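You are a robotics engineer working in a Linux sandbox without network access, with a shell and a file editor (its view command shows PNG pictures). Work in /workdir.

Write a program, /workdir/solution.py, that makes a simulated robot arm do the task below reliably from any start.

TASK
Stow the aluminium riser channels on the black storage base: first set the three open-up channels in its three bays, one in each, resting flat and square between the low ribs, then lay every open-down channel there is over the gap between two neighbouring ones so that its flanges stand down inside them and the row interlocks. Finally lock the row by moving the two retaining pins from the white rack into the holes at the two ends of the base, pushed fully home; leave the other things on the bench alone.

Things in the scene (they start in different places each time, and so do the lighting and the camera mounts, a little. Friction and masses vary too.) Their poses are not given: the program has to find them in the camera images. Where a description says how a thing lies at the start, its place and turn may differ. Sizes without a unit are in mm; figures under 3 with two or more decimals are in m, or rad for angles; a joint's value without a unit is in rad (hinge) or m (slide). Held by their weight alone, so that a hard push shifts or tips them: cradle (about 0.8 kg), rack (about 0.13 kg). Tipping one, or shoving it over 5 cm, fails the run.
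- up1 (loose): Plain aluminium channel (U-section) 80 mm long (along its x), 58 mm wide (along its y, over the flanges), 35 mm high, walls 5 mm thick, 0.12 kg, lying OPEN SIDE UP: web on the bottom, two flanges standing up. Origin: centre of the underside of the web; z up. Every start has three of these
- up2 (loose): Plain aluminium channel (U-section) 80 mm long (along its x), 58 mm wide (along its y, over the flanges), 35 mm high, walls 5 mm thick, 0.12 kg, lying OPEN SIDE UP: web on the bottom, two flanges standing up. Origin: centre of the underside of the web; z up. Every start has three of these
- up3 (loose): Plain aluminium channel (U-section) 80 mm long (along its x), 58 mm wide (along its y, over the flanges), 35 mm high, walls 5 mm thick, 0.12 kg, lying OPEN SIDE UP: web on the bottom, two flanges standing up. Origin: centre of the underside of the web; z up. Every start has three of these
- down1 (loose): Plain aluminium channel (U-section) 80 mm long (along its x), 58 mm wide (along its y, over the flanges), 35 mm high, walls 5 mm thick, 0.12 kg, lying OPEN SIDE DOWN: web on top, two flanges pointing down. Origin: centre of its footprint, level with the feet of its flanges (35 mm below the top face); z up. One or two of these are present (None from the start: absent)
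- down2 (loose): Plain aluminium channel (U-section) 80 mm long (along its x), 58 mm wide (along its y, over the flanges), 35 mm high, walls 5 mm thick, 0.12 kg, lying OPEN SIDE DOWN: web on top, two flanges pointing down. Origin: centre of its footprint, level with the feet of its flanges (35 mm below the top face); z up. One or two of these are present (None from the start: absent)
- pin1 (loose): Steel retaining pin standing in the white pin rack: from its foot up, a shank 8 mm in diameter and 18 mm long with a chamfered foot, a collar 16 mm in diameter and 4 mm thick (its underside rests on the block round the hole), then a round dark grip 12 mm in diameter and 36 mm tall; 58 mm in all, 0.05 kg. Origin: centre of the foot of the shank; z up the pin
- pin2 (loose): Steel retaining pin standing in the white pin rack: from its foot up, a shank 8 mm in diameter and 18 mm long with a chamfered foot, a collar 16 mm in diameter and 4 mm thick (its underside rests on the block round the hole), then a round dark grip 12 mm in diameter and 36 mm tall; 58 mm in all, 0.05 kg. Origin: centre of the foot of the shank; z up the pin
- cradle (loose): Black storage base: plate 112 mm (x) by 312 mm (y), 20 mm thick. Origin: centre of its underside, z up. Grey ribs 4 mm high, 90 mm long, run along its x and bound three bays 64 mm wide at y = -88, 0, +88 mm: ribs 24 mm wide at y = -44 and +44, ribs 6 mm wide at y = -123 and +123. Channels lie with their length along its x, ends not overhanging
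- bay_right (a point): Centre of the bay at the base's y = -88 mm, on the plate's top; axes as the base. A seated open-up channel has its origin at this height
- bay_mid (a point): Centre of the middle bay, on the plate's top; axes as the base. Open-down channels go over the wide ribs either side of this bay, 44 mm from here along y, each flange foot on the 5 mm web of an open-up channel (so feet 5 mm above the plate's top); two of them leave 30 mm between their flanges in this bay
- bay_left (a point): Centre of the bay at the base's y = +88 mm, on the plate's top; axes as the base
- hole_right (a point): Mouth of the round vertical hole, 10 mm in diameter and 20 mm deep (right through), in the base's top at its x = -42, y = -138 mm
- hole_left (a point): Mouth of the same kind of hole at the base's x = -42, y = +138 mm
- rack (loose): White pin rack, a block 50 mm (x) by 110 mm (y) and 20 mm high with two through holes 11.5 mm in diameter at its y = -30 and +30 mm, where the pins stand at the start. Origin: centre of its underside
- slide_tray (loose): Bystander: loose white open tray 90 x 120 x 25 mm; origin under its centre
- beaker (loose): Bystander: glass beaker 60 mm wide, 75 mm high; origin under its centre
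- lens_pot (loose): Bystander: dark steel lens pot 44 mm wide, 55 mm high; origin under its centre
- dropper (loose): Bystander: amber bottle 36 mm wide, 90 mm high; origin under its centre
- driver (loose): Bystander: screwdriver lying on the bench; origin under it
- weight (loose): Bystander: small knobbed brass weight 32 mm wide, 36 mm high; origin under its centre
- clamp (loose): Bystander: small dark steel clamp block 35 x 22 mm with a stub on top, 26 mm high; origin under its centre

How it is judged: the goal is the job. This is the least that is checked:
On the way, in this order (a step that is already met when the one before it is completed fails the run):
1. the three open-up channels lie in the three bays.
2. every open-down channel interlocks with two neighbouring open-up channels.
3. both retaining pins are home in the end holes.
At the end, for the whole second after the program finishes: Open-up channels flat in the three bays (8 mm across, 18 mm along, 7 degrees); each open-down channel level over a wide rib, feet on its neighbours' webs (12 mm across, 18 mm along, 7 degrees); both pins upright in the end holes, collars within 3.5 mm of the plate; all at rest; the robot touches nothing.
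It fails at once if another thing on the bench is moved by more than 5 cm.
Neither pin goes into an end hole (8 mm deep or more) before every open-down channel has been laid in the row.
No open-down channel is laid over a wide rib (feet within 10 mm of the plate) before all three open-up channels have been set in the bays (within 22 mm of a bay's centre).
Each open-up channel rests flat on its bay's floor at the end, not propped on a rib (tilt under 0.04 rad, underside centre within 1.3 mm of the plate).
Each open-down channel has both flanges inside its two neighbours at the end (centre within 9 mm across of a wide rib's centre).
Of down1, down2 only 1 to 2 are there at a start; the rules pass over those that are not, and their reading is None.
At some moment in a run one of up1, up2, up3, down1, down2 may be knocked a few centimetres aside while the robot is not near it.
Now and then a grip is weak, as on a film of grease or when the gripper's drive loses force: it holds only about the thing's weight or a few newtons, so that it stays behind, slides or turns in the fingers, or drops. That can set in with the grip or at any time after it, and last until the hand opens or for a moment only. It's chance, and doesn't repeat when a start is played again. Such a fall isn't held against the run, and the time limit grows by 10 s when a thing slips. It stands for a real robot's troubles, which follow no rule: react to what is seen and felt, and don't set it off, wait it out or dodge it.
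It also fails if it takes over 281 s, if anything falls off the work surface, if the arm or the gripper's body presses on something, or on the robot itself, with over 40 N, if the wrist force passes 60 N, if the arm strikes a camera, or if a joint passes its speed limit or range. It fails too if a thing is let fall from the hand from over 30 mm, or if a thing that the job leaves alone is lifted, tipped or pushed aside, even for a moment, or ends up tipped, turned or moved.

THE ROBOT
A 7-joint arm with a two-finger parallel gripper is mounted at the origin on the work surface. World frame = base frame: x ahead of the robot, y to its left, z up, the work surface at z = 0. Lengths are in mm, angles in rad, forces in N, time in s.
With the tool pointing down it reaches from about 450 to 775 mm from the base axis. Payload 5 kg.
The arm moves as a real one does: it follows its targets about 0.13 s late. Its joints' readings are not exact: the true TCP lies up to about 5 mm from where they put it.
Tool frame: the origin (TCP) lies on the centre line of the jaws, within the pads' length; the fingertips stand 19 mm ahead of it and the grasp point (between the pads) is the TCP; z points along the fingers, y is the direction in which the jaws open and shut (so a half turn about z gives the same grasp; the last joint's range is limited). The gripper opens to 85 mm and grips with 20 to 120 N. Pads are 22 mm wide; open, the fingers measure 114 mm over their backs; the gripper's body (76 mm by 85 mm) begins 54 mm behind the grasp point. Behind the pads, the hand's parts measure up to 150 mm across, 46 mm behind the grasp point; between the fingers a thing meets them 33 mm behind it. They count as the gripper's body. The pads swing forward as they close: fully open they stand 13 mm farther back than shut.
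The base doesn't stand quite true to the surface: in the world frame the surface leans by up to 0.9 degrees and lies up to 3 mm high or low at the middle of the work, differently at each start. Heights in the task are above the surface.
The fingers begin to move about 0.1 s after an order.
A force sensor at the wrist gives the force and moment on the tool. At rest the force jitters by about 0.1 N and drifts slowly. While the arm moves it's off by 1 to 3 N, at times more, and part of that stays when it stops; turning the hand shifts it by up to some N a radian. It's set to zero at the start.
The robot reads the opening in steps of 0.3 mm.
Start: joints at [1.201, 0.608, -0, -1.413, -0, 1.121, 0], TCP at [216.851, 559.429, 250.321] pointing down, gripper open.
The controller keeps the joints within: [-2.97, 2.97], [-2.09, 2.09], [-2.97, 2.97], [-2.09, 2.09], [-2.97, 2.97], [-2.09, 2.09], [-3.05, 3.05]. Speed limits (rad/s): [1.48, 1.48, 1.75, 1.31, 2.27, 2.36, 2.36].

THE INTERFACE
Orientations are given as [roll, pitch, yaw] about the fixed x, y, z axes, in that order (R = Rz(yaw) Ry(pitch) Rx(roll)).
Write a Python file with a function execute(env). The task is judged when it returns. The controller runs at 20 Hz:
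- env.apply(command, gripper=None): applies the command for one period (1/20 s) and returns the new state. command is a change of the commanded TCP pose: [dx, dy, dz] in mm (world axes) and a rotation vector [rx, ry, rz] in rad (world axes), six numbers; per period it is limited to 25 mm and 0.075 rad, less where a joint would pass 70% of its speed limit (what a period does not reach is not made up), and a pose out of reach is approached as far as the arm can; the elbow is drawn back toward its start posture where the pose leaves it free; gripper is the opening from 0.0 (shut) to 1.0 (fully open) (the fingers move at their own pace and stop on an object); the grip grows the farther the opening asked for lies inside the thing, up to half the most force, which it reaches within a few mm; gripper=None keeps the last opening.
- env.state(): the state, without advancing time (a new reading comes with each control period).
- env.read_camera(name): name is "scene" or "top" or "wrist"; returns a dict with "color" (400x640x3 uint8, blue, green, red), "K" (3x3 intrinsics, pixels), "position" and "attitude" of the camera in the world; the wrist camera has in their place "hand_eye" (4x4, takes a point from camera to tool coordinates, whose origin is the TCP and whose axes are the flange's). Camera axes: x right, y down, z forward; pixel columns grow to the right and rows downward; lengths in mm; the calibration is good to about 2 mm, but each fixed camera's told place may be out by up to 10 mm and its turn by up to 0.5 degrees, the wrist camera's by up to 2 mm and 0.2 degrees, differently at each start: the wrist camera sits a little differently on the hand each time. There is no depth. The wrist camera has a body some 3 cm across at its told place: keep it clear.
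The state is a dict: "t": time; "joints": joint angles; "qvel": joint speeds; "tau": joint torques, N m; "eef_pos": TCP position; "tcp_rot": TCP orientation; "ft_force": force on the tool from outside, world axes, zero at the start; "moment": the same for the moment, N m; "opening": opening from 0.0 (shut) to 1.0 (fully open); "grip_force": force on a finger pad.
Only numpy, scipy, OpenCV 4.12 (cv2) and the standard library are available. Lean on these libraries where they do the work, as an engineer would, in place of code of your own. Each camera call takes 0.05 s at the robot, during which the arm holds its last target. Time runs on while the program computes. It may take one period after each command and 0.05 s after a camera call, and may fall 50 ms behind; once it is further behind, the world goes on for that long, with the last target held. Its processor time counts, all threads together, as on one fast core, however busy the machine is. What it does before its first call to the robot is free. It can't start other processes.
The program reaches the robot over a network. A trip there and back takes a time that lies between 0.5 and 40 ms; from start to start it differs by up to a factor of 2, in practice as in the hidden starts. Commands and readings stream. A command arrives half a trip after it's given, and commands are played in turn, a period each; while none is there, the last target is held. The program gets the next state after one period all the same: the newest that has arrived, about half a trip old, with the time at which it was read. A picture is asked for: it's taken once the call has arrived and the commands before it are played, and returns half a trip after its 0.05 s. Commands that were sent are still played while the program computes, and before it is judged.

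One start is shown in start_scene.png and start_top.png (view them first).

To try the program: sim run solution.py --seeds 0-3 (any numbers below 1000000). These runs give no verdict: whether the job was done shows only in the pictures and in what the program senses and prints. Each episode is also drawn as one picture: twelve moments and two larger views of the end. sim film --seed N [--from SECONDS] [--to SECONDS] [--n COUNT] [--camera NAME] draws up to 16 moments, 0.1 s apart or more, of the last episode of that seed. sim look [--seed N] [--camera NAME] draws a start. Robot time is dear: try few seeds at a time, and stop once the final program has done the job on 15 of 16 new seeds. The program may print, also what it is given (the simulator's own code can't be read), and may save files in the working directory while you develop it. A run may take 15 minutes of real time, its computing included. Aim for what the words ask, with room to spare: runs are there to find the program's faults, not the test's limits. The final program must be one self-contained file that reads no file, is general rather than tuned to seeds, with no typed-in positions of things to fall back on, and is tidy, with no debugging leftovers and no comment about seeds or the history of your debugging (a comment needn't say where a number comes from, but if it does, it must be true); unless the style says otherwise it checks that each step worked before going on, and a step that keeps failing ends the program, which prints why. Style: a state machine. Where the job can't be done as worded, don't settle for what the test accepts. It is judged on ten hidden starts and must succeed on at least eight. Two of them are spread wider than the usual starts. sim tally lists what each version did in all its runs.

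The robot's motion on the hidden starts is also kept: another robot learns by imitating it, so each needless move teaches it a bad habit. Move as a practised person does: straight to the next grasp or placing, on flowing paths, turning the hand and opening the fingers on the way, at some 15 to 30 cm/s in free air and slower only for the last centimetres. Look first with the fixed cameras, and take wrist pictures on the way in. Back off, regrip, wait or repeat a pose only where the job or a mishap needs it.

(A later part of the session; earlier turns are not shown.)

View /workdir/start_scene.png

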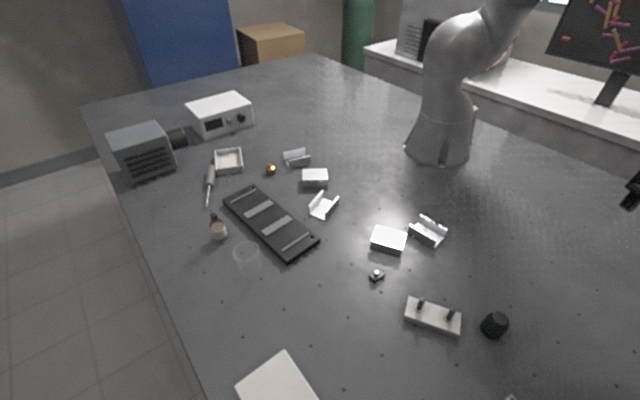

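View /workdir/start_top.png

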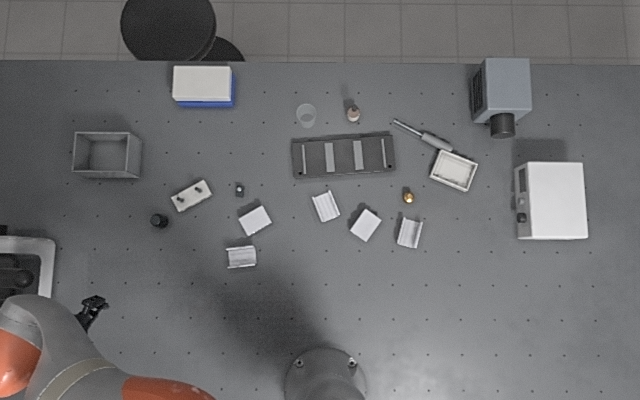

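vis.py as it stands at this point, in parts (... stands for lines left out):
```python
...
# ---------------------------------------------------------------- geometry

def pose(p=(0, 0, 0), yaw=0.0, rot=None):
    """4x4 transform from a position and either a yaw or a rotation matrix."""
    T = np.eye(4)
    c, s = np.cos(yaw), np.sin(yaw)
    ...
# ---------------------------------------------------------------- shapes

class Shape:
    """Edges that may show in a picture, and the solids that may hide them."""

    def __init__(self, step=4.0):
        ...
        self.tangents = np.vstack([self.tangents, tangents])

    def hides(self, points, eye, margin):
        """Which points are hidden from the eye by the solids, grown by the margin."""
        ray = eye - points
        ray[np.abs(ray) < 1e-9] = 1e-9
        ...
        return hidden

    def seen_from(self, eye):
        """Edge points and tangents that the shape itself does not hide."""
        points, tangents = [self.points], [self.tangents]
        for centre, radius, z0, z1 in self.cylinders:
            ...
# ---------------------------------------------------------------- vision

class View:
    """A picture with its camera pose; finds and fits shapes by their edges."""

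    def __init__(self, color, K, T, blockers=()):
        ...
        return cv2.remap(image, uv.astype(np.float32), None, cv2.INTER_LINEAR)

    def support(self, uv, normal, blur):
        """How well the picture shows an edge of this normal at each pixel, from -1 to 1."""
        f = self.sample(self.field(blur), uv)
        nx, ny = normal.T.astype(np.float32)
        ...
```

```bash
cd /workdir; cat > solution.py <<'E'
"""Stow the riser channels on the storage base and lock the row with the two pins.

The fixed cameras find the parts; the wrist camera refines each pose on the way in by fitting
the part's edges. Moves are sums of overlapping smooth strokes, so that lifting, travelling,
correcting and descending flow into each other. Job is the state machine. Units: mm, rad, N, s.
"""
import copy
from collections import deque

import cv2
import numpy as np
from scipy.spatial.transform import Rotation

cv2.setNumThreads(1)

PERIOD = 0.05
PLATE = 20.0                  # top of the base and of the rack above the bench
CARRY_HEIGHT = 76.0           # underside of a carried part above the bench
HOVER_HEIGHT = 115.0          # TCP above the bench when the hand is empty
CREEP = 8.0                   # speed at which a part is brought into contact
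TOUCH, BUMP = 4.0, 18.0       # forces that mean a wanted and an unwanted contact
FIRM_GRIP = 25.0
MAX_TRIES = 6                 # grasps per part
TIME_LIMIT = 265.0
BENCH = ((150, 830), (-600, 600))


# ---------------------------------------------------------------- geometry

def pose(p=(0, 0, 0), yaw=0.0, rot=None):
    """4x4 transform from a position and either a yaw or a rotation matrix."""
    T = np.eye(4)
    c, s = np.cos(yaw), np.sin(yaw)
    T[:3, :3] = [[c, -s, 0], [s, c, 0], [0, 0, 1]] if rot is None else rot
    T[:3, 3] = p
    return T


def inverse(T):
    return pose(-T[:3, :3].T @ T[:3, 3], rot=T[:3, :3].T)


def transform(T, p):
    return np.asarray(p, float) @ T[:3, :3].T + T[:3, 3]


def rotvec(R):
    return Rotation.from_matrix(R).as_rotvec()


def rotmat(v):
    return cv2.Rodrigues(np.asarray(v, float))[0]


def rpy(angles):
    return Rotation.from_euler("xyz", angles).as_matrix()


def turned(T, v):
    """T turned about its own origin by a rotation vector in outer axes."""
    return pose(T[:3, 3], rot=rotmat(v) @ T[:3, :3])


def yaw_of(T):
    return np.arctan2(T[1, 0], T[0, 0])


def tilt_of(T):
    return np.arccos(np.clip(T[2, 2], -1, 1))


def apart(A, B):
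    """Level distance between two poses."""
    return np.linalg.norm(A[:2, 3] - B[:2, 3])


def wrap(a, period=2 * np.pi):
    return (a + period / 2) % period - period / 2


def spread(*sigmas):
    """Pose covariance from the deviations of three shifts and three turns."""
    return np.diag(np.square(sigmas, dtype=float))


POINT_DOWN = pose(rot=np.diag([1.0, -1, -1]))


def hand_pose(q):
    """Tool pose from x, y, z and the roll, pitch and yaw away from pointing down."""
    return pose(q[:3], rot=rpy(q[3:])) @ POINT_DOWN


def hand_vector(T, near_yaw=0.0):
    roll, pitch, yaw = Rotation.from_matrix((T @ POINT_DOWN)[:3, :3]).as_euler("xyz")
    return np.r_[T[:3, 3], roll, pitch, near_yaw + wrap(yaw - near_yaw)]


# ---------------------------------------------------------------- shapes

class Shape:
    """Edges that may show in a picture, and the solids that may hide them."""

    def __init__(self, step=4.0):
        self.step = step
        self.points, self.tangents = np.zeros((0, 3)), np.zeros((0, 3))
        self.boxes = np.zeros((0, 2, 3))
        self.cylinders = []

    def line(self, a, b):
        a, b = np.array(a, float), np.array(b, float)
        length = np.linalg.norm(b - a)
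        n = max(1, round(length / self.step))
        self._add(a + np.outer((np.arange(n) + 0.5) / n, b - a), np.tile((b - a) / length, (n, 1)))

    def outline(self, corners):
        for a, b in zip(corners, corners[1:] + corners[:1]):
            self.line(a, b)

    def rectangle(self, x0, x1, y0, y1, z):
        self.outline([(x0, y0, z), (x1, y0, z), (x1, y1, z), (x0, y1, z)])

    def circle(self, centre, radius, n=24):
        a = np.arange(n) * 2 * np.pi / n
        c, s = np.cos(a), np.sin(a)
        self._add(centre + radius * np.c_[c, s, 0 * a], np.c_[-s, c, 0 * a])

    def box(self, a, b):
        self.boxes = np.concatenate([self.boxes, [[np.minimum(a, b), np.maximum(a, b)]]])

    def _add(self, points, tangents):
        self.points = np.vstack([self.points, points])
        self.tangents = np.vstack([self.tangents, tangents])

    def hides(self, points, eye, margin):
        """Which points are hidden from the eye by the solids, grown by the margin."""
        ray = eye - points
        ray[np.abs(ray) < 1e-9] = 1e-9
        a = (self.boxes[:, None, 0] - margin - points) / ray
        b = (self.boxes[:, None, 1] + margin - points) / ray
        enter = np.maximum(np.minimum(a, b).max(2), 0)
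        hidden = (enter < np.minimum(np.maximum(a, b).min(2), 1)).any(0)
        for radius, z0, z1 in self.cylinders:
            a, b = (z0 - margin - points[:, 2]) / ray[:, 2], (z1 + margin - points[:, 2]) / ray[:, 2]
            enter, leave = np.maximum(np.minimum(a, b), 0), np.minimum(np.maximum(a, b), 1)
            flat = ray[:, :2]
            t = np.clip(-(points[:, :2] * flat).sum(1) / (flat * flat).sum(1), enter, leave)
            nearest = np.linalg.norm(points[:, :2] + t[:, None] * flat, axis=1)
            hidden |= (enter < leave) & (nearest < radius + margin)
        return hidden

    def seen_from(self, eye):
        """Edge points and tangents that the shape itself does not hide."""
        points, tangents = [self.points], [self.tangents]
        distance, bearing = np.hypot(eye[0], eye[1]), np.arctan2(eye[1], eye[0])
        for radius, z0, z1 in self.cylinders:
            if distance > 1.5 * radius:
                z = np.arange(z0 + 1, z1, 2.0)
                for a in bearing + np.array([-1, 1]) * np.arccos(radius / distance):
                    points.append(np.c_[np.tile([radius * np.cos(a), radius * np.sin(a)], (len(z), 1)), z])
                    tangents.append(np.tile([0, 0, 1.0], (len(z), 1)))
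        points, tangents = np.vstack(points), np.vstack(tangents)
        keep = ~self.hides(points, eye, -0.15)
        return points[keep], tangents[keep]


def channel_shape(open_up):
    s = Shape(5.0)
    profile = [(-29, 0), (29, 0), (29, 35), (24, 35), (24, 5), (-24, 5), (-24, 35), (-29, 35)]
    if not open_up:
        profile = [(y, 35 - z) for y, z in profile]
    for x in (-40, 40):
        s.outline([(x, y, z) for y, z in profile])
    for y, z in profile:
        s.line((-40, y, z), (40, y, z))
    s.box((-40, -29, 0 if open_up else 30), (40, 29, 5 if open_up else 35))
    for side in (-1, 1):
        s.box((-40, 24 * side, 0), (40, 29 * side, 35))
    return s


RIBS = ((-123, 6), (-44, 24), (44, 24), (123, 6))       # y, width


def base_shape():
    s = Shape(6.0)
    s.rectangle(-56, 56, -156, 156, PLATE)
    s.box((-56, -156, 0), (56, 156, PLATE))
    for y, width in RIBS:
        s.rectangle(-45, 45, y - width / 2, y + width / 2, PLATE + 4)
    for y in (-138, 138):
        s.circle((-42, y, PLATE), 5, 16)
    return s


def rack_shape():
    s = Shape(4.0)
    s.rectangle(-25, 25, -55, 55, PLATE)
    s.box((-25, -55, 0), (25, 55, PLATE))
    return s


def pin_shape():
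    s = Shape()
    s.cylinders = [(4, 1, 18), (8, 18, 22), (6, 22, 58)]
    for radius, z in ((4, 1), (8, 18), (8, 22), (6, 22), (6, 58)):
        s.circle((0, 0, z), radius)
    return s


def fingertip(width):
    """How far the fingertips stand ahead of the TCP at this opening; they swing on an arc."""
    return np.sqrt(57.0 ** 2 - (width / 2 - 5.7) ** 2) - 37.7


def hand_shape(width):
    s = Shape()
    tip, half = fingertip(width), width / 2
    s.box((-38, -43, -150), (38, 43, -58))
    for side in (-1, 1):
        s.box((-11, side * half, tip - 38), (11, side * (half + 8), tip))
        s.box((-14, side * (half + 1), -70), (14, side * (half + 19), tip - 36))
        s.box((-20, side * max(half - 14, 7), -70), (20, side * (half + 50), tip - 56))
    return s


UP, DOWN = channel_shape(True), channel_shape(False)
BASE, RACK, PIN = base_shape(), rack_shape(), pin_shape()
NAMES = {UP: "open-up channel", DOWN: "open-down channel", PIN: "pin"}

# Where the parts belong, in the base's frame, in the order of the job.
SLOTS = {
    UP: [pose((0, y, PLATE)) for y in (-88, 0, 88)],
    DOWN: [pose((0, y, PLATE + 5)) for y in (-44, 44)],
    PIN: [pose((-42, y, PLATE - 18)) for y in (138, -138)],
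}


# ---------------------------------------------------------------- vision

class View:
    """A picture with its camera pose; finds and fits shapes by their edges."""

    def __init__(self, shot, T, blockers=()):
        self.focal, self.centre = shot["K"][0, 0], shot["K"][:2, 2]
        self.T, self.to_camera, self.blockers = T, inverse(T), list(blockers)
        self.grey = np.log(cv2.cvtColor(shot["color"], cv2.COLOR_BGR2GRAY).astype(np.float32) + 20)
        smooth = cv2.GaussianBlur(self.grey, (0, 0), 0.7)
        self.gx = cv2.Sobel(smooth, cv2.CV_32F, 1, 0, scale=1 / 8)
        self.gy = cv2.Sobel(smooth, cv2.CV_32F, 0, 1, scale=1 / 8)
        xx, yy = self.gx * self.gx, self.gy * self.gy
        norm = xx + yy + 0.02 ** 2
        # Edge direction as a doubled angle, weighted by a saturating strength; one entry per blur.
        self.fields = {0: cv2.merge([(xx - yy) / norm, 2 * self.gx * self.gy / norm])}

    def within(self, frame):
        """The same picture, with poses expressed in another frame."""
        view, back = copy.copy(self), inverse(frame)
        view.T, view.to_camera = back @ self.T, self.to_camera @ frame
        view.blockers = [(shape, back @ T) for shape, T in self.blockers]
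        return view

    def behind(self, others):
        """The same picture, knowing that these (shape, pose) pairs block the sight."""
        view = copy.copy(self)
        view.blockers = self.blockers + list(others)
        return view

    def project(self, points):
        c = transform(self.to_camera, points)
        return c[..., :2] / np.maximum(c[..., 2:], 1) * self.focal + self.centre

    def edges(self, shape, T):
        """Visible edge points: place, pixel and unit normal in the picture."""
        eye = self.T[:3, 3]
        points, tangents = shape.seen_from(transform(inverse(T), eye))
        points, tangents = transform(T, points), tangents @ T[:3, :3].T
        uv = self.project(points)
        along = self.project(points + tangents) - uv
        length = np.linalg.norm(along, axis=1)
        keep = (uv > 3).all(1) & (uv < np.array(self.grey.shape[::-1]) - 4).all(1)
        keep &= length > 0.2 * length.max(initial=0)
        for other, place in self.blockers:
            back = inverse(place)
            keep &= ~other.hides(transform(back, points), transform(back, eye), 0.8)
        return points[keep], uv[keep], np.c_[-along[keep, 1], along[keep, 0]] / length[keep, None]

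    @staticmethod
    def sample(image, uv):
        return cv2.remap(image, uv.astype(np.float32), None, cv2.INTER_LINEAR)

    def support(self, uv, normal, blur=0):
        """How well the picture shows an edge of this normal at each pixel, from -1 to 1."""
        if blur not in self.fields:
            self.fields[blur] = cv2.GaussianBlur(self.fields[0], (0, 0), blur)
        f = self.sample(self.fields[blur], uv)
        nx, ny = normal.T.astype(np.float32)
        return f[..., 0] * (nx * nx - ny * ny) + f[..., 1] * (2 * nx * ny)

    def score(self, shape, T):
        _, uv, normal = self.edges(shape, T)
        return float(self.support(uv[None], normal).sum() / (len(uv) + 10)) if len(uv) else 0.0

    def search(self, shape, T, reach, step, turns=(0.0,)):
        """The best pose for each turn on a level grid of shifts about T, the best of all first."""
        r = np.arange(-reach, reach + 0.1, step)
        shifts = np.dstack([*np.meshgrid(r, r), np.zeros((len(r), len(r)))]).reshape(-1, 3)
        moved = (shifts @ self.T[:3, :3]).astype(np.float32)
        blur = round(0.8 * step * self.focal / np.linalg.norm(T[:3, 3] - self.T[:3, 3])) / 2
        found = []
        for turn in turns:
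            start = turned(T, (0, 0, turn))
            points, _, normal = self.edges(shape, start)
            if len(points) >= 10:
                pick = np.linspace(0, len(points) - 1, min(90, len(points))).astype(int)
                c = transform(self.to_camera, points[pick]).astype(np.float32) + moved[:, None]
                uv = c[..., :2] / c[..., 2:] * np.float32(self.focal) + self.centre.astype(np.float32)
                scores = self.support(uv, normal[pick], blur).mean(1)
                found.append((scores.max(), pose(shifts[scores.argmax()]) @ start))
        return [T for _, T in sorted(found, key=lambda f: -f[0])]

    def edge_gaps(self, uv, normal, reach):
        """Distance along each normal to the likeliest edge within reach, and its merit."""
        offsets = np.arange(-reach - 0.5, reach + 0.6, 0.5)
        probe = uv[:, None] + offsets[:, None] * normal[:, None]
        gx, gy = self.sample(self.gx, probe), self.sample(self.gy, probe)
        across = np.abs(gx * normal[:, :1] + gy * normal[:, 1:])
        aligned = across > 2 * np.abs(gy * normal[:, :1] - gx * normal[:, 1:])
        left, mid, right = across[:, :-2], across[:, 1:-1], across[:, 2:]
        merit = ((mid >= left) & (mid > right) & aligned[:, 1:-1]) * mid / (mid + 0.04)
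        k = (merit * np.exp(-0.5 * (offsets[1:-1] / reach) ** 2)).argmax(1)
        at = np.arange(len(k)), k
        bend = np.minimum(left[at] - 2 * mid[at] + right[at], -1e-9)
        return offsets[1:-1][k] + np.clip(0.25 * (left[at] - right[at]) / bend, -0.25, 0.25), merit[at]

    def fit(self, shape, T, cov, prior=None, reaches=(6, 4, 3, 2, 2)):
        """Robust Gauss-Newton fit of the edges, tied to a prior. Returns (score, pose, covariance)."""
        prior = T if prior is None else prior
        information = tie = np.linalg.inv(cov)
        for reach in reaches:
            points, uv, normal = self.edges(shape, T)
            if len(points) < 10:
                break
            gap, merit = self.edge_gaps(uv, normal, reach)
            c = transform(self.to_camera, points)
            pull = np.c_[normal, -(normal * c[:, :2]).sum(1) / c[:, 2]] * (self.focal / c[:, 2:])
            pull = pull @ self.T[:3, :3].T
            J = np.c_[pull, np.cross(points - T[:3, 3], pull)]
            drift = np.r_[T[:3, 3] - prior[:3, 3], rotvec(T[:3, :3] @ prior[:3, :3].T)]
            move = np.zeros(6)
            for _ in range(3):
                weighted = J.T * (0.25 * merit / (1 + ((gap - J @ move) / (0.3 * reach)) ** 2))
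                information = weighted @ J + tie
                move = np.linalg.solve(information, weighted @ gap - tie @ drift)
            T = pose(move[:3]) @ turned(T, move[3:])
        return self.score(shape, T), T, np.linalg.inv(information)

    def best_fit(self, shape, starts, cov, prior=None, **options):
        fits = [self.fit(shape, T, cov, prior, **options) for T in starts]
        return max(fits, key=lambda f: f[0], default=(0.0, prior, cov))

    def outlines(self, rectangles, z, turns, count, cell=3.0):
        """Best (score, pose) pairs for a pattern of rectangles (x, y, length, width, brightness) at height z."""
        xs, ys = (np.arange(lo, hi, cell) for lo, hi in BENCH)
        grid = np.dstack([*np.meshgrid(xs, ys), np.full((len(ys), len(xs)), z)])
        plan = cv2.GaussianBlur(self.sample(self.grey, self.project(grid)), (0, 0), 0.7)
        gx, gy = (cv2.Sobel(plan, cv2.CV_32F, i, 1 - i, scale=1 / 8) for i in (1, 0))
        norm = np.sqrt(gx * gx + gy * gy + 0.025 ** 2)
        half = int(np.hypot(*rectangles[0][2:4]) / 2 / cell) + 4
        sx, sy = np.meshgrid(*[np.arange(-half, half + 1, dtype=np.float32) * cell] * 2)
        replies = []
        for turn in turns:
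            u, v = sx * np.cos(turn) + sy * np.sin(turn), sy * np.cos(turn) - sx * np.sin(turn)
            stencil = sum(sign * np.clip(0.5 + np.minimum(l / 2 - abs(u - x), w / 2 - abs(v - y)) / cell, 0, 1)
                          for x, y, l, w, sign in rectangles).astype(np.float32)
            kx, ky = (cv2.Sobel(stencil, cv2.CV_32F, i, 1 - i) for i in (1, 0))
            reply = cv2.filter2D(gx / norm, -1, kx) + cv2.filter2D(gy / norm, -1, ky)
            replies.append(reply / np.hypot(kx, ky).sum())
        best, which = np.max(replies, 0), np.argmax(replies, 0)
        found = []
        for _ in range(count):
            i, j = np.unravel_index(best.argmax(), best.shape)
            found.append((float(best[i, j]), pose((xs[j], ys[i], 0), turns[which[i, j]])))
            cv2.circle(best, (int(j), int(i)), int(50 / cell), -1, -1)
        return found

    def brightness(self, T, xs, ys, z):
        grid = np.dstack([*np.meshgrid(xs, ys), np.full((len(ys), len(xs)), z)])
        return self.sample(self.grey, self.project(transform(T, grid)))


ON_BENCH = spread(30, 30, 0.01, 1e-4, 1e-4, 0.3)
HALF_TURN = np.radians(np.arange(0, 180, 7.5))


def find_base(top):
    pattern = [(0, 0, 112, 312, -0.5)] + [(0, y, 90, width, 1) for y, width in RIBS]
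    score, T = top.outlines(pattern, PLATE + 2, np.radians(np.arange(-60, 61, 5)), 1)[0]
    if score < 0.4:
        return None
    return top.fit(BASE, T, ON_BENCH, reaches=(3, 2, 1.5, 1.5))[1]


def find_rack(top):
    pattern = [(0, 0, 50, 110, 1), (0, 30, 14, 14, -1), (0, -30, 14, 14, -1)]
    score, T = top.outlines(pattern, PLATE, HALF_TURN, 1)[0]
    return top.fit(RACK, T, ON_BENCH, reaches=(2, 1.5))[1] if score > 0.62 else None


def find_channels(top, scene, base, rack):
    """Channels on the bench as (evidence of lying open side up, {shape: pose}), the clearest first."""
    found = []
    for outline, start in top.outlines([(0, 0, 80, 60, 1)], 28, HALF_TURN, 9):
        x, y, _ = transform(inverse(base), start[:3, 3])
        if outline < 0.65 or apart(start, rack) < 50 or (abs(x) < 70 and abs(y) < 170):
            continue
        above, oblique, poses = {}, {}, {}
        for shape in (UP, DOWN):
            near = top.search(shape, start, 7.5, 1.5, np.radians([-10, -5, 0, 5, 10, 85, 90, 95]))
            above[shape], poses[shape], _ = top.best_fit(shape, near[:1], ON_BENCH, reaches=(1.5, 1))
            near = scene.search(shape, poses[shape], 28, 2)
            oblique[shape] = scene.best_fit(shape, near, spread(30, 30, 0.01, 1e-4, 1e-4, 0.03), reaches=(2, 1.5))[0]
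        clarity = outline + max(above[UP], above[DOWN] - 0.1)
        if clarity > 1.24:
            stripes = top.brightness(poses[DOWN], np.arange(-30, 31, 4), np.arange(-24, 25, 2), 35).mean(1).std()
            found.append((clarity, np.log(stripes / 0.04 + 0.2) + 5 * (oblique[UP] - oblique[DOWN]), poses))
    return [f[1:] for f in sorted(found, key=lambda f: -f[0])]


# ---------------------------------------------------------------- arm

class Failure(Exception):
    """The job cannot go on."""


class Dropped(Exception):
    """The part is no longer between the fingers."""


class Bumped(Exception):
    """The hand or its load met something unexpected."""


JOINT_SPEEDS = np.array([1.48, 1.48, 1.75, 1.31, 2.27, 2.36, 2.36])
JOINT_AXES = np.array([(0, 0, 1), (0, 1, 0), (0, 0, 1), (0, -1, 0), (0, 0, 1), (0, 1, 0), (0, 0, 1)], float)
LINKS = (360, 0, 420, 0, 400, 0, 280)
INNER_REACH = 418.0


def kinematics(joints):
    """Tool pose and Jacobian of the arm."""
    T, origins, axes = np.eye(4), [], []
    for angle, axis, length in zip(joints, JOINT_AXES, LINKS):
        origins.append(T[:3, 3])
        axes.append(T[:3, :3] @ axis)
        T = T @ pose(rot=rotmat(axis * angle)) @ pose((0, 0, length))
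    return T, np.c_[np.cross(axes, T[:3, 3] - np.array(origins)), axes].T


def twist(A, B):
    return np.r_[B[:3, 3] - A[:3, 3], rotvec(B[:3, :3] @ A[:3, :3].T)]


class Arm:
    """Plays a sum of smooth strokes on the hand vector, and watches grip and force meanwhile."""

    def __init__(self, env):
        self.env = env
        self.states = deque([env.state()], maxlen=8)
        self.origin = hand_vector(self.pose)
        self.sent = deque([self.origin.copy()], maxlen=8)
        self.strokes = []
        self.clock = self.owed = 0.0
        self.width = 85.0
        self.empty_below = None       # while a part is held: the opening that means it is gone
        self.rest_force = np.zeros(3)

    @property
    def state(self):
        return self.states[-1]

    @property
    def pose(self):
        return pose(self.state["eef_pos"], rot=rpy(self.state["tcp_rot"]))

    @property
    def opening(self):
        return 85.0 * self.state["opening"]

    @property
    def force(self):
        return self.state["ft_force"] - self.rest_force

    @property
    def goal(self):
        return self.planned(np.inf)

    @property
    def end(self):
        return max([self.clock] + [start + span for start, span, _ in self.strokes])

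    def tare(self):
        self.rest_force = np.mean([s["ft_force"] for s in list(self.states)[-3:]], axis=0)

    def planned(self, t):
        q = self.origin.copy()
        for start, span, delta in self.strokes:
            q += delta * (1 - np.cos(np.pi * np.clip((t - start) / span, 0, 1))) / 2
        return q

    def stroke(self, delta, span=None):
        """Start a smooth change of the hand vector on top of those under way; returns when it ends."""
        delta = np.asarray(delta, float)
        if span is None:
            distance, angle = np.linalg.norm(delta[:3]), np.linalg.norm(delta[3:])
            span = max(0.25, 0.075 * np.sqrt(distance), distance / 190, 0.9 * np.sqrt(angle), angle / 0.85)
        self.strokes.append((self.clock, span, delta))
        return self.clock + span

    def climb(self, z, span=None):
        return self.stroke((0, 0, z - self.goal[2], 0, 0, 0), span)

    def steer(self, q, span=None):
        """Head for the hand vector q in all but its height."""
        return self.stroke((q - self.goal) * (1, 1, 0, 1, 1, 1), span)

    def brake(self, span=0.2):
        """Replace all strokes by a smooth stop."""
        now = self.planned(self.clock)
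        delta = (now - self.planned(self.clock - 0.01)) / 0.01 * span * 4 / np.pi
        self.origin, self.strokes = now - delta / 2, [(self.clock - span, 2 * span, delta)]

    def relax(self):
        """Drop all strokes and aim at where the hand is, which takes the load off a contact."""
        self.origin, self.strokes = hand_vector(self.pose, self.sent[-1][5]), []

    def target(self, t):
        q = self.planned(t)
        q[:2] *= max(1.0, INNER_REACH / np.hypot(q[0], q[1]))
        return q

    def tick(self, span=PERIOD):
        """Command one period of the plan, slowed so that the controller never has to cut it short."""
        self.resync()
        last = hand_pose(self.sent[-1])
        span, self.owed = span + self.owed, 0.0
        step = twist(last, hand_pose(self.target(self.clock + span)))
        rates = np.linalg.pinv(kinematics(self.state["joints"])[1]) @ step / PERIOD
        excess = max(1.0, np.max(np.abs(rates) / (0.6 * JOINT_SPEEDS)),
                     np.linalg.norm(step[:3]) / 24, np.linalg.norm(step[3:]) / 0.072)
        self.clock += span / excess
        q = self.target(self.clock)
        self.states.append(self.env.apply(twist(last, hand_pose(q)), self.width / 85.0))
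        self.sent.append(q)
        self.origin += sum(delta for start, length, delta in self.strokes if start + length < self.clock)
        self.strokes = [s for s in self.strokes if s[0] + s[1] >= self.clock]
        if self.empty_below and self.opening < self.empty_below:
            self.empty_below = None
            raise Dropped

    def resync(self):
        """Commands are increments: where one was cut short, take the settled reading as the truth."""
        if len(self.sent) == self.sent.maxlen and np.linalg.norm(self.force) < TOUCH:
            error = hand_vector(self.pose, self.sent[-1][5]) - self.sent[-1]
            settled = np.ptp(self.sent, axis=0) < (0.1, 0.1, 0.1, 1e-3, 1e-3, 1e-3)
            off = settled & (np.abs(error) > (1, 1, 1, 0.01, 0.01, 0.01))
            self.sent[-1] = self.sent[-1] + off * np.clip(error, -10, 10)

    def run(self, until=None, limit=BUMP):
        """Play the plan up to a time, by default to its end."""
        until = self.end if until is None else until
        while self.clock < until - 0.01:
            self.tick()
            if np.linalg.norm(self.force) > limit:
                self.relax()
                raise Bumped

    def wait(self, seconds):
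        self.run(self.clock + seconds, limit=np.inf)

    def lower_until_touch(self, z, speed=CREEP):
        """Descend at an even speed to height z, yielding sideways; True if stopped by a contact."""
        while self.planned(self.clock)[2] > z:
            self.origin[2] -= speed * PERIOD
            if np.linalg.norm(self.force[:2]) > 2.5:
                self.origin[:2] += np.clip(0.015 * self.force[:2], -0.2, 0.2)
            self.tick()
            if self.force[2] > TOUCH + 0.5 * np.linalg.norm(self.force[:2]) or np.linalg.norm(self.force) > BUMP:
                self.relax()
                return True
        return False

    def fixed_view(self, name):
        shot = self.env.read_camera(name)
        return View(shot, pose(shot["position"], rot=rpy(shot["attitude"])))

    def wrist_view(self):
        """A wrist picture and the hand's pose when it was taken, without breaking the motion."""
        self.tick(1.5 * PERIOD)
        shot = self.env.read_camera("wrist")
        self.owed = 0.5 * PERIOD
        before, after = self.state, self.env.state()
        self.states.append(after)
        share = 1 - PERIOD / max(after["t"] - before["t"], PERIOD)
        start = pose(before["eef_pos"], rot=rpy(before["tcp_rot"]))
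        step = share * twist(start, self.pose)
        hand = pose(step[:3]) @ turned(start, step[3:])
        return View(shot, hand @ shot["hand_eye"], [(hand_shape(self.opening), hand)]), hand


# ---------------------------------------------------------------- the job

UNSEEN = spread(25, 25, 8, 0.012, 0.012, 0.1)       # known from the fixed cameras only
DRIFT = spread(3, 3, 0.5, 0.003, 0.003, 0.02)       # between two wrist pictures
GOOD_FIT = 0.5


class Part:
    def __init__(self, shape, T):
        self.shape, self.T, self.cov = shape, T, UNSEEN
        self.surveyed = T         # pose from the fixed cameras, until the wrist camera has seen it
        self.slot = None          # index of the slot that it is known to sit in
        self.tries = 0

    @property
    def width(self):
        return 12.0 if self.shape is PIN else 58.0

    @property
    def name(self):
        return NAMES[self.shape]


class Job:
    """State machine: each state is a method that returns the next one."""

    def __init__(self, env):
        self.arm = Arm(env)
        self.base = self.rack = None
        self.parts = []
        self.part = self.slot = None      # what is being moved, and where to
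        self.held = None                  # its pose in the tool frame
        self.heights = []                 # measured points of the bench

    def run(self):
        state = self.survey
        while state:
            if self.arm.state["t"] > TIME_LIMIT:
                raise Failure("out of time")
            try:
                state = state()
            except Dropped:
                print(f"the {self.part.name} slipped out of the fingers")
                state = self.lost_grip
            except Bumped:
                print(f"unexpected contact with the {self.part.name}")
                state = self.back_off

    # ---- what is known about the bench

    def bench(self, xy):
        """Height of the bench: a plane through the measured points, held near level."""
        points = np.reshape(self.heights, (-1, 3))
        A = np.c_[points[:, :2] - xy[:2], np.ones(len(points))]
        return np.linalg.solve(A.T @ A + np.diag([1e4, 1e4, 0.02]), A.T @ points[:, 2])[2]

    def others(self, part):
        return [(p.shape, p.T) for p in self.parts
                if p is not part and not (p is self.part and self.held is not None)]

    def slot_pose(self, shape, slot):
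        return self.base.T @ SLOTS[shape][slot]

    def seat_of(self, part):
        """The slot that the part sits in squarely, if any."""
        for slot in range(len(SLOTS[part.shape])):
            T = inverse(self.slot_pose(part.shape, slot)) @ part.T
            x, y, z = np.abs(T[:3, 3])
            if part.shape is PIN:
                if np.hypot(x, y) < 3.5 and z < 2.8 and tilt_of(T) < 0.15:
                    return slot
            elif x < 8 and y < 3 and z < 2.8 and tilt_of(T) < 0.035 and abs(wrap(yaw_of(T), np.pi)) < 0.06:
                return slot
        return None

    def update(self, part, T, cov):
        """Accept a new pose, and pass on what it says about everything that depends on it."""
        move = T @ inverse(part.T)
        part.T, part.cov = T, cov
        riders = []
        if part is self.base:
            riders = [p for p in self.parts if p.slot is not None]
        elif part is self.rack:
            riders = [p for p in self.parts if p.shape is PIN and p.surveyed is not None]
        for p in riders:
            p.T = move @ p.T
        if part.surveyed is not None and part.shape is not PIN:
            self.heights.append(T[:3, 3])
            bias = T[:3, 3] - part.surveyed[:3, 3]
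            if np.linalg.norm(bias[:2]) < 25:
                for p in [self.base, self.rack, *self.parts]:
                    if p is not part and p not in riders and p.surveyed is not None:
                        lift = self.bench(p.T[:3, 3])
                        p.T = pose((bias[0], bias[1], lift)) @ p.surveyed
        part.surveyed = None

    def locate(self, part, view):
        """Refine a part's pose in a wrist picture; False if it is not where it should be."""
        view = view.behind(self.others(part))
        if part.surveyed is not None and part.shape is not PIN:
            starts, cov = view.search(part.shape, part.T, 30, 3, np.radians([-6, -3, 0, 3, 6]))[:2], UNSEEN
        else:
            starts, cov = [part.T] + view.search(part.shape, part.T, 6, 1), part.cov + DRIFT
        score, T, cov = view.best_fit(part.shape, starts, cov, part.T)
        if score > GOOD_FIT:
            self.update(part, T, cov)
        return score > GOOD_FIT

    def locate_target(self, view):
        """Refine the pose of the part to be grasped; a pin takes its height from the rack."""
        part = self.part
        if part.shape is PIN and apart(part.T, self.rack.T) < 40 and tilt_of(part.T) < 0.3:
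            if not self.locate(self.rack, view):
                return False
            x, y, _ = transform(inverse(self.rack.T), part.T[:3, 3])
            part.T, part.cov = self.rack.T @ pose((x, y, PLATE - 18)), spread(2, 2, 0.01, 1e-3, 1e-3, 1e-3)
            score, T, cov = view.behind([(RACK, self.rack.T)]).best_fit(
                PIN, [part.T] + view.search(PIN, part.T, 4, 1), part.cov, part.T)
            if score > GOOD_FIT:
                self.update(part, T, cov)
            return score > GOOD_FIT
        return self.locate(part, view)

    def locate_held(self, view, hand):
        """Measure how the part sits in the fingers, in which it may slide and turn."""
        view, part = view.within(hand), self.part
        if part.shape is PIN:
            cov = spread(0.7, 1.5, 1.5, 0.005, 0.01, 1e-3)
        else:
            cov = spread(3, 1.5, 3, 0.005, 0.03, 0.005)
        score, T, _ = view.fit(part.shape, self.held, cov)
        if score < GOOD_FIT or np.linalg.norm(T[:3, 3] - self.held[:3, 3]) > 3:
            cov = cov + spread(1, 0, 5, 0, 0.1, 0)
            starts = [pose((0, 0, slide), rot=rotmat((0, pitch, 0))) @ self.held
                      for slide in np.arange(-3, 25, 1.5) for pitch in np.arange(-0.6, 0.61, 0.1)]
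            starts.sort(key=lambda S: -view.score(part.shape, S))
            other, S, _ = view.best_fit(part.shape, starts[:5], cov)
            if other > score + 0.05:
                score, T = other, S
        if score > 0.7 * GOOD_FIT:
            self.held = T

    # ---- hand poses

    def grasp_vector(self):
        part, now = self.part, self.arm.goal[5]
        final = self.place_yaw()
        if part.shape is PIN:
            return np.r_[transform(part.T, (0, 0, 46)), 0, 0, (now + final) / 2]
        T = part.T if tilt_of(part.T) > 0.05 else pose(part.T[:3, 3], yaw_of(part.T))
        options = [hand_vector(T @ pose((0, 0, 29), half) @ POINT_DOWN) for half in (0, np.pi)]
        return min(options, key=lambda q: abs(q[5] - now) + 1.5 * abs(q[5] - final))

    def place_yaw(self):
        """Jaws across the row for a channel; along the bays for a pin, with the camera outboard."""
        turn = np.sign(SLOTS[PIN][self.slot][1, 3]) * np.pi / 2 if self.part.shape is PIN else 0
        return yaw_of(self.base.T) + turn

    def set_vector(self, target, yaw):
        """Hand vector, near this yaw, that puts the held part at the target pose."""
        upright = POINT_DOWN @ self.held
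        pitch = -np.arctan2(upright[0, 2], upright[2, 2])
        q = np.array([0, 0, 0, 0, pitch if abs(pitch) > 0.03 else 0, yaw])
        if self.part.shape is not PIN:
            q[5] += wrap(yaw_of(target) - yaw_of(hand_pose(q) @ self.held), np.pi)
        q[:3] = target[:3, 3] - (hand_pose(q) @ self.held)[:3, 3]
        return q

    def place_vector(self):
        return self.set_vector(self.slot_pose(self.part.shape, self.slot), self.place_yaw())

    def rise(self, z):
        """Start climbing, and play it until the way is clear for travelling on."""
        arm = self.arm
        end = arm.climb(max(z, arm.goal[2]))
        arm.run(arm.clock + 0.6 * (end - arm.clock), limit=2.5 * BUMP)

    # ---- states

    def survey(self):
        """Find everything with the fixed cameras."""
        for _ in range(3):
            top, scene = self.arm.fixed_view("top"), self.arm.fixed_view("scene")
            base, rack = find_base(top), find_rack(top)
            if base is not None and rack is not None:
                channels = find_channels(top, scene, base, rack)[:5]
                if len(channels) >= 4:
                    break
        else:
            raise Failure("the base, the rack and at least four channels were not all found")
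        self.base, self.rack = Part(BASE, base), Part(RACK, rack)
        for rank, (_, poses) in enumerate(sorted(channels, key=lambda c: -c[0])):
            shape = UP if rank < 3 else DOWN
            self.parts.append(Part(shape, poses[shape]))
        self.parts += [Part(PIN, rack @ pose((0, y, PLATE - 18))) for y in (-30, 30)]
        return self.choose

    def choose(self):
        """Take the nearest loose part of the earliest unfinished step, and give it a slot."""
        for shape, slots in SLOTS.items():
            loose = [p for p in self.parts if p.shape is shape and p.slot is None]
            if loose:
                break
        else:
            return self.finish
        taken = [p.slot for p in self.parts if p.shape is shape]
        free = [s for s in range(len(slots)) if s not in taken]
        part = self.part = min(loose, key=lambda p: apart(p.T, self.arm.pose))
        if shape is PIN:
            self.slot = free[0]
        elif len(loose) < len(free):
            self.slot = min(free, key=lambda s: apart(part.T, self.slot_pose(shape, s)))
        else:
            loose.sort(key=lambda p: transform(inverse(self.base.T), p.T[:3, 3])[1])
            self.slot = free[loose.index(part)]
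        return self.approach

    def approach(self):
        """Travel to the part and descend round it, correcting from two wrist pictures."""
        arm, part = self.arm, self.part
        part.tries += 1
        if part.tries > MAX_TRIES:
            raise Failure(f"the {part.name} was not placed in {MAX_TRIES} tries")
        arm.width = part.width + (16 if part.shape is PIN else 12)
        q = self.grasp_vector()
        arrival = arm.steer(q)
        arm.climb(max(self.bench(q) + HOVER_HEIGHT, q[2] + 60), arrival - arm.clock)
        arm.run(arrival - 0.55)
        early = self.locate_target(arm.wrist_view()[0])
        if early:
            arm.steer(self.aim(q), 0.5)
            arm.run(arrival - 0.2)
            arm.climb(self.aim(q)[2], 0.95)
        arm.run(arrival + 0.05)
        if not self.locate_target(arm.wrist_view()[0]):
            return self.search
        arm.tare()
        q = self.aim(q)
        steered = arm.steer(q)
        if not early:
            arm.run(steered - 0.2)
        arm.climb(q[2], max(0.4, arm.end - arm.clock) if early else 0.95)
        arm.run(arm.end - 0.05, limit=0.6 * BUMP)
        return self.grasp

    def aim(self, first):
        """The grasp by the latest pose, keeping the choice of yaw made for the first one."""
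        q = self.grasp_vector()
        q[5] = first[5] if self.part.shape is PIN else first[5] + wrap(q[5] - first[5], np.pi)
        return q

    def grasp(self):
        """Close gently, and check that the fingers hold something of the part's width."""
        arm, part = self.arm, self.part
        for _ in range(16):
            arm.width = max(part.width - 8, arm.width - (5 if arm.width > part.width + 5 else 2))
            arm.tick()
            if arm.state["grip_force"] > 1.6 * FIRM_GRIP:
                break
        arm.width = part.width - 8
        if abs(arm.opening - part.width + 1) > 4 or arm.state["grip_force"] < FIRM_GRIP:
            print(f"no firm hold on the {part.name}")
            return self.release
        self.held = inverse(arm.pose) @ part.T
        arm.empty_below = part.width - 5
        return self.lift

    def lift(self):
        arm, part = self.arm, self.part
        below = arm.goal[2] - part.T[2, 3]
        end = arm.climb(max(self.bench(arm.goal) + CARRY_HEIGHT + below, arm.goal[2] + 45))
        clear = arm.clock + 0.6 * (end - arm.clock)
        while arm.clock < clear:
            arm.run(arm.clock + PERIOD, limit=2.5 * BUMP)
            if arm.state["grip_force"] < FIRM_GRIP:
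                print(f"the grip on the {part.name} is weak")
                return self.put_back
        return self.carry

    def put_back(self):
        """Set the part down where it was taken from, for a fresh grip."""
        arm = self.arm
        arm.brake(0.1)
        self.locate_held(*arm.wrist_view())
        q = self.set_vector(self.part.T, arm.goal[5])
        arm.climb(min(arm.goal[2], q[2] + 3))
        arm.run()
        arm.tare()
        arm.lower_until_touch(q[2] - 2)
        return self.release

    def carry(self):
        """Travel to the slot and descend to just above it, correcting from two wrist pictures."""
        arm, part = self.arm, self.part
        gap = 21 if part.shape is PIN else 3
        arrival = arm.steer(self.place_vector())
        arm.run(arrival - 0.55)
        early = self.locate_slot()
        arm.steer(self.place_vector(), 0.5)
        if early:
            arm.run(arrival - 0.12)
            arm.climb(self.place_vector()[2] + gap, 0.9)
        arm.run(arrival + 0.12)
        if not self.locate_slot() and not early:
            raise Failure("the base is not seen from the wrist")
        arm.tare()
        q = self.place_vector()
        steered = arm.steer(q)
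        if not early:
            arm.run(steered)
        arm.climb(q[2] + gap, max(0.4, arm.end - arm.clock) if early else 0.9)
        arm.run(arm.end - 0.1, limit=0.5 * BUMP)
        return self.insert if part.shape is PIN else self.seat

    def locate_slot(self):
        view, hand = self.arm.wrist_view()
        self.locate_held(view, hand)
        return self.locate(self.base, view.behind([(self.part.shape, hand @ self.held)]))

    def seat(self):
        """Lower a channel until it rests; it must do so at the height of its slot."""
        arm, z = self.arm, self.place_vector()[2]
        arm.lower_until_touch(z - 4)
        if arm.pose[2, 3] > z + 2.5:
            print(f"the {self.part.name} came to rest too high")
            return self.back_off
        return self.release

    def insert(self):
        """Feel the pin into its hole, trying round about if it lands on the rim, and push it home."""
        arm, q = self.arm, self.place_vector()
        ring = [(0, 0), (1.8, 0), (-1.8, 0), (0, 1.8), (0, -1.8), (3.5, 0), (-3.5, 0)]
        for attempt, offset in enumerate(ring):
            if attempt:
                arm.climb(arm.goal[2] + 1.5, 0.15)
                arm.wait(0.1)
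                arm.steer(q + np.r_[transform(pose(yaw=q[5]), (*offset, 0)), 0, 0, 0], 0.2)
                arm.wait(0.2)
            if not arm.lower_until_touch(q[2] + 13):
                break
        else:
            print("the pin did not find its hole")
            return self.back_off
        if not arm.lower_until_touch(q[2] + 3, 3 * CREEP):
            arm.lower_until_touch(q[2] - 4)
        if arm.pose[2, 3] > q[2] + 3:
            print("the pin stuck before it was home")
            return self.back_off
        return self.release

    def release(self):
        """Let go, rise, and check in a wrist picture where the part has been left."""
        arm, part = self.arm, self.part
        if self.held is not None:
            part.T = arm.pose @ self.held
        arm.empty_below = self.held = None
        arm.width = part.width + 11
        for _ in range(12):
            arm.tick()
            if arm.opening > part.width + 2:
                break
        self.rise(self.bench(arm.goal) + HOVER_HEIGHT)
        part.cov = spread(1, 1, 1.5, 0.03, 0.03, 0.01)
        view = arm.wrist_view()[0]
        if not self.locate(part, view):
            return self.search
        part.slot = self.seat_of(part)
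        return self.choose if part.slot is not None else self.approach

    def back_off(self):
        """Get clear of an unexpected contact, and try the move again."""
        arm, part = self.arm, self.part
        if self.held is None:
            self.rise(self.bench(arm.goal) + HOVER_HEIGHT)
            return self.approach
        part.tries += 1
        if part.tries > MAX_TRIES:
            raise Failure(f"the {part.name} does not go into its place")
        below = arm.goal[2] - (hand_pose(arm.goal) @ self.held)[2, 3]
        arm.climb(self.bench(arm.goal) + CARRY_HEIGHT + below)
        arm.run(limit=2.5 * BUMP)
        return self.carry

    def lost_grip(self):
        arm, part = self.arm, self.part
        T = arm.pose @ self.held
        part.T = pose((*T[:2, 3], self.bench(T[:3, 3])), yaw_of(T))
        self.held = None
        arm.brake()
        return self.search

    def search(self):
        """Look for a part that has been knocked aside or dropped."""
        arm, part = self.arm, self.part
        arm.brake()
        arm.climb(self.bench(arm.goal) + HOVER_HEIGHT + 40)
        arm.run(limit=2.5 * BUMP)
        arm.width = 85.0
        arm.steer(np.r_[part.T[:2, 3], 0, 0, 0, arm.goal[5]])
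        arm.run()
        view = arm.wrist_view()[0]
        starts = view.search(part.shape, part.T, 90, 4, HALF_TURN)[:4]
        score, T, cov = view.best_fit(part.shape, starts, UNSEEN)
        if score < GOOD_FIT:
            raise Failure(f"the {part.name} is not found")
        part.T, part.cov, part.surveyed = T, cov, None
        return self.approach

    def finish(self):
        self.arm.run()
        print("all channels are stowed and both pins are home")


def execute(env):
    try:
        Job(env).run()
    except Failure as reason:
        print(f"stopped: {reason}")
E
cat > wrap.py <<'E'

# ======== development recorder
import pickle, time, traceback
_REC={'ticks':[],'shots':[],'ev':[]}
class _Env:
    def __init__(s,e): s.e=e
    def state(s): return s.e.state()
    def apply(s,c,g=None):
        r=s.e.apply(c,g); _REC['ticks'].append((np.array(c),g,r,_J[0].arm.sent[-1].copy(),_J[1])); return r
    def read_camera(s,n):
        r=s.e.read_camera(n); _REC['shots'].append({'name':n,'shot':r,'t':s.e.state()['t'],'state':_J[1],'fits':[]}); return r
_J=[None,'']
_SN={UP:'UP',DOWN:'DOWN',PIN:'PIN',BASE:'BASE',RACK:'RACK'}
def _ev(x): _REC['ev'].append('%.2f %s'%(_J[0].arm.state['t'],x))
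_print=print
def print(*a): _ev('!! '+' '.join(map(str,a))); _print('%.1f'%_J[0].arm.state['t'],*a)
def _f(T): return '%.1f %.1f %.1f | %.1f %.1f %.1f'%(*T[:3,3],*np.degrees(Rotation.from_matrix(T[:3,:3]).as_euler('xyz')))
_wv=Arm.wrist_view
def _wrist(s):
    v,h=_wv(s); _REC['shots'][-1].update(hand=h,opening=s.opening,world=[(_SN[p.shape],p.T.copy()) for p in [_J[0].base,_J[0].rack,*_J[0].parts]],held=_J[0].held,part=_J[0].parts.index(_J[0].part)); return v,h
Arm.wrist_view=_wrist
_bf=View.best_fit
def _best(s,shape,starts,cov,prior=None,**o):
    r=_bf(s,shape,starts,cov,prior,**o)
    if _REC['shots'][-1]['name']=='wrist' and r[1] is not None:
        _REC['shots'][-1]['fits'].append((_SN.get(shape,'?'),r[0],s.edges(shape,r[1])[1]))
        _ev('   #%d %s %.2f n=%d %s'%(len(_REC['shots'])-1,_SN.get(shape,'?'),r[0],len(_REC['shots'][-1]['fits'][-1][2]),_f(r[1])))
    return r
View.best_fit=_best
_lh=Job.locate_held
def _held(s,v,h):
    b=s.held; r=_lh(s,v,h); sc=v.score(s.part.shape,h@s.held)
    _REC['shots'][-1]['fits'].append(('held',sc,v.edges(s.part.shape,h@s.held)[1]))
    _ev('   held %.2f %s  d=%s'%(sc,_f(POINT_DOWN@s.held),np.round(s.held[:3,3]-b[:3,3],1))); return r
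Job.locate_held=_held
_lt=Arm.lower_until_touch
def _low(s,z,*a):
    r=_lt(s,z,*a)
    try: dz=s.pose[2,3]-_J[0].place_vector()[2]
    except Exception: dz=0
    _ev('   lower %s dz=%.1f F=%s'%(r,dz,s.force.round(1))); return r
Arm.lower_until_touch=_low
_so=Job.seat_of
def _seat(s,p):
    r=_so(s,p); _ev('   seat %s %s'%(r,_f(inverse(s.base.T)@p.T))); return r
Job.seat_of=_seat
def _mk(n):
    f=getattr(Job,n)
    def g(s):
        _J[1]=n; _ev(n); return f(s)
    setattr(Job,n,g)
for _n in 'survey choose approach grasp lift put_back carry seat insert release back_off lost_grip search finish right_channel turn_pin set_aside press_home'.split():
    if hasattr(Job,_n): _mk(_n)
#HOOK
def execute(env):
    _J[0]=Job(_Env(env))
    try: _J[0].run()
    except Failure as r: print('stopped:',r)
    except BaseException: _print(traceback.format_exc()[-1500:])
    finally:
        for n in ('top','scene'):
            try: _REC['end_'+n]=env.read_camera(n)
            except BaseException: pass
        f='data/r_%d.pkl'%time.time_ns(); pickle.dump(_REC,open(f,'wb')); _print(f)
E
cat > go.sh <<'E'
#!/bin/bash
# go.sh seeds [hookfile]
cd /workdir
python3 - "$2" <<'P'
import sys
w=open('wrap.py').read()
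if sys.argv[1]: w=w.replace('#HOOK',open(sys.argv[1]).read())
open('dev.py','w').write(open('solution.py').read()+w)
P
sim run dev.py --seeds $1 > run.log; grep -v 'data/r_' run.log | sed 's/(forces smoothed.*limit)//'
python3 - <<'P'
import re,os
for s,f in re.findall(r'^seed (\d+): .*?(data/r_\d+.pkl)',open('run.log').read(),re.S|re.M): os.rename(f,f'data/run_{s}.pkl')
P
E
cat > ev.py <<'E'
import pickle,sys
R=pickle.load(open(f'data/run_{sys.argv[1]}.pkl','rb'))
a,b=(float(sys.argv[2]),float(sys.argv[3])) if len(sys.argv)>2 else (0,999)
for e in R['ev']:
    if a<=float(e.split()[0])<=b: print(e)
E
cat > shots.py <<'E'
import pickle,sys,cv2,numpy as np
# shots.py seed:idx ...
ims=[];C={}
for a in sys.argv[1:]:
    s,i=a.split(':')
    if s not in C: C[s]=pickle.load(open(f'data/run_{s}.pkl','rb'))
    R=C[s]
    if i in('top','scene'): ims.append(R['end_'+i]['color']); continue
    S=R['shots'][int(i)];im=S['shot']['color'].copy()
    for k,(n,sc,uv) in enumerate(S['fits'][-3:]):
        for u in uv: cv2.circle(im,tuple(np.round(u).astype(int)),1,[(0,0,255),(0,255,0),(255,128,0)][k],-1)
    cv2.putText(im,a+' '+S['state']+' '+' '.join('%s %.2f'%f[:2] for f in S['fits'][-3:]),(5,18),0,.55,(0,255,255));ims.append(im)
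n=3 if len(ims)>4 else 2
while len(ims)%n: ims.append(ims[0]*0)
cv2.imwrite('m1.png',np.vstack([np.hstack(ims[i:i+n]) for i in range(0,len(ims),n)]))
E
chmod +x go.sh; time ./go.sh 1; python3 ev.py 1
```

```text
seed 1: ran (44.91 s, 1.62 s of it while the program computed)
  peaks : {'wrist_N': 30.52, 'joint_speed': 0.64}
  printed:
    43.3 stopped: the pin is not found
seed 1 drawn, picture: /workdir/pics/film_23_1.png
1 run
0.00 survey
0.00 choose
0.00 approach
2.83    #2 UP 0.65 n=132 412.7 253.4 4.0 | -0.0 -0.1 143.4
3.43    #3 UP 0.83 n=114 413.5 253.7 3.9 | -0.1 -0.2 143.3
3.98 grasp
4.28 lift
4.68 carry
5.73    held 0.65 0.1 1.6 -29.1 | -0.1 -0.5 -179.9  d=[ 0.2 -1.7 -0.3]
5.73    #4 BASE 0.75 n=101 618.7 -47.7 1.7 | -0.0 0.0 8.1
6.44    held 0.67 -0.3 1.8 -30.6 | -0.1 -0.7 -179.9  d=[-0.4 -0.2  1.5]
6.44    #5 BASE 0.79 n=112 617.3 -48.4 1.7 | 0.0 0.1 8.0
6.89 seat
7.39    lower True dz=-0.0 F=[-3.5 -1.1 14.4]
7.39 release
8.04    #6 UP 0.69 n=99 605.3 38.8 21.6 | -0.2 -0.7 -172.1
8.04    seat 2 0.2 88.1 19.9 | -0.2 -0.7 179.9
8.04 choose
8.04 approach
9.40    #7 UP 0.65 n=147 413.2 -256.5 4.3 | 0.2 -0.1 131.6
10.00    #8 UP 0.80 n=116 415.5 -255.2 4.3 | 0.2 -0.2 131.9
10.55 grasp
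10.85 lift
11.25 carry
12.36    held 0.67 0.1 1.5 -29.0 | 0.2 -0.4 -180.0  d=[ 0.2 -1.6 -0.5]
12.36    #9 BASE 0.76 n=162 620.2 -46.1 2.3 | -0.0 0.1 8.4
13.01    held 0.69 0.0 1.6 -29.5 | 0.2 -0.3 -180.0  d=[-0.1 -0.1  0.5]
13.01    #10 BASE 0.81 n=150 617.2 -48.9 2.5 | 0.0 0.1 8.0
13.46 seat
13.91    lower True dz=0.3 F=[-0.9  0.1  7.2]
13.91 release
14.56    #11 UP 0.72 n=100 617.3 -48.6 23.0 | -0.0 -0.6 -172.1
14.56    seat 1 0.1 0.3 20.5 | -0.0 -0.5 179.9
14.56 choose
14.56 approach
15.77    #12 UP 0.66 n=43 496.5 -339.0 2.6 | -0.0 0.0 44.1
16.37    #13 UP 0.66 n=114 496.2 -339.2 3.9 | 0.0 0.1 43.6
16.92 grasp
17.22 lift
17.62 carry
18.48    held 0.54 0.5 1.1 -27.8 | -0.0 0.2 0.0  d=[ 0.5 -1.  -1.6]
18.48    #14 BASE 0.83 n=101 618.3 -49.7 2.5 | 0.0 0.1 7.7
19.12    held 0.62 0.1 1.9 -29.3 | 0.0 0.5 0.1  d=[-0.4 -0.7  1.5]
19.12    #15 BASE 0.71 n=86 617.1 -49.2 2.6 | 0.0 0.1 8.0
19.62 seat
20.12    lower True dz=-0.1 F=[-1.8  1.3  9.4]
20.12 release
20.78    #16 UP 0.71 n=100 629.4 -136.1 23.1 | 0.4 0.5 7.9
20.78    seat 0 0.1 -87.7 20.5 | 0.4 0.4 -0.1
20.78 choose
20.78 approach
21.73    #17 DOWN 0.17 n=20 439.4 -92.6 3.6 | -0.0 -0.0 118.6
22.39    #18 DOWN 0.69 n=61 442.8 -89.2 2.6 | 0.0 -0.0 118.7
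23.34 grasp
23.64 lift
24.04 carry
25.04    held 0.58 0.1 1.6 -29.0 | 0.0 0.1 -180.0  d=[ 0.1 -1.6 -0.4]
25.04    #19 BASE 0.72 n=114 619.2 -48.5 2.7 | 0.0 0.1 8.0
25.75    held 0.66 -0.4 1.8 -29.6 | -0.0 -0.3 -180.0  d=[-0.5 -0.2  0.6]
25.75    #20 BASE 0.71 n=90 617.3 -49.4 2.4 | 0.1 0.2 8.0
26.20 seat
26.80    lower True dz=-0.7 F=[-3.6 -0.4 15.5]
26.80 release
27.40    #21 DOWN 0.68 n=53 623.8 -92.6 26.5 | -0.0 -0.3 -171.8
27.40    seat 0 0.4 -43.7 24.1 | 0.1 -0.1 -179.8
27.40 choose
27.40 approach
28.40    #22 DOWN 0.34 n=28 471.8 35.4 2.5 | -0.0 -0.0 117.5
29.01    #23 DOWN 0.73 n=59 472.2 35.0 2.0 | 0.0 -0.1 118.5
29.96 grasp
30.26 lift
30.66 carry
31.66    held 0.61 0.1 1.7 -28.4 | 0.0 0.2 -180.0  d=[ 0.1 -1.7 -1. ]
31.66    #24 BASE 0.73 n=104 619.3 -48.1 2.6 | 0.2 0.2 8.0
32.37    held 0.69 -0.4 1.7 -29.7 | 0.0 -0.1 -179.9  d=[-0.5  0.   1.3]
32.37    #25 BASE 0.71 n=86 617.2 -48.9 2.6 | 0.2 0.2 7.9
32.82 seat
33.52    lower True dz=-1.4 F=[-3.8 -0.5 18.1]
33.52 release
34.12    #26 DOWN 0.66 n=53 611.4 -5.2 25.7 | 0.2 -0.2 -171.9
34.12    seat 1 0.2 44.2 23.0 | 0.4 -0.0 -179.8
34.12 choose
34.12 approach
34.88    #27 RACK 0.83 n=61 582.6 245.6 4.3 | 0.1 -0.2 150.3
34.88    #27 PIN 0.51 n=94 567.3 220.2 6.3 | 0.1 -0.2 150.3
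35.53    #28 RACK 0.86 n=75 583.8 243.1 4.4 | 0.1 -0.2 149.8
35.53    #28 PIN 0.56 n=94 569.2 218.2 6.5 | 0.1 -0.2 149.8
36.13 grasp
36.48 lift
36.88 carry
37.39    #29 PIN 0.50 n=17 -18.3 -0.8 59.4 | -155.1 3.0 -96.1
37.39    held 0.50 -18.3 0.8 -59.4 | 24.9 -3.0 96.1  d=[-18.2  -0.7  13.2]
37.39    #29 BASE 0.12 n=8 617.2 -48.9 2.6 | 0.2 0.2 7.9
38.58    #30 PIN 0.32 n=23 -12.4 -0.6 62.1 | -160.4 2.5 -96.4
38.58    held 0.23 -18.3 0.8 -59.4 | 24.9 -3.0 96.1  d=[0. 0. 0.]
38.58    #30 BASE 0.53 n=22 617.1 -52.7 2.5 | 0.2 0.2 8.0
39.77 insert
40.77    lower False dz=13.9 F=[-0.2  1.   0.1]
41.23    lower False dz=5.0 F=[-0.1  0.5  0.4]
41.62    lower True dz=-0.0 F=[-0.7 -0.4  4.8]
41.62 release
42.23    #31 PIN 0.31 n=36 556.5 76.4 5.2 | -0.1 -0.2 -165.2
42.23 search
43.33    #32 PIN 0.31 n=87 556.8 37.9 4.2 | -0.0 -0.2 -135.2
43.33 !! stopped: the pin is not found

real	0m52.629s
user	0m0.064s
sys	0m0.016s
```

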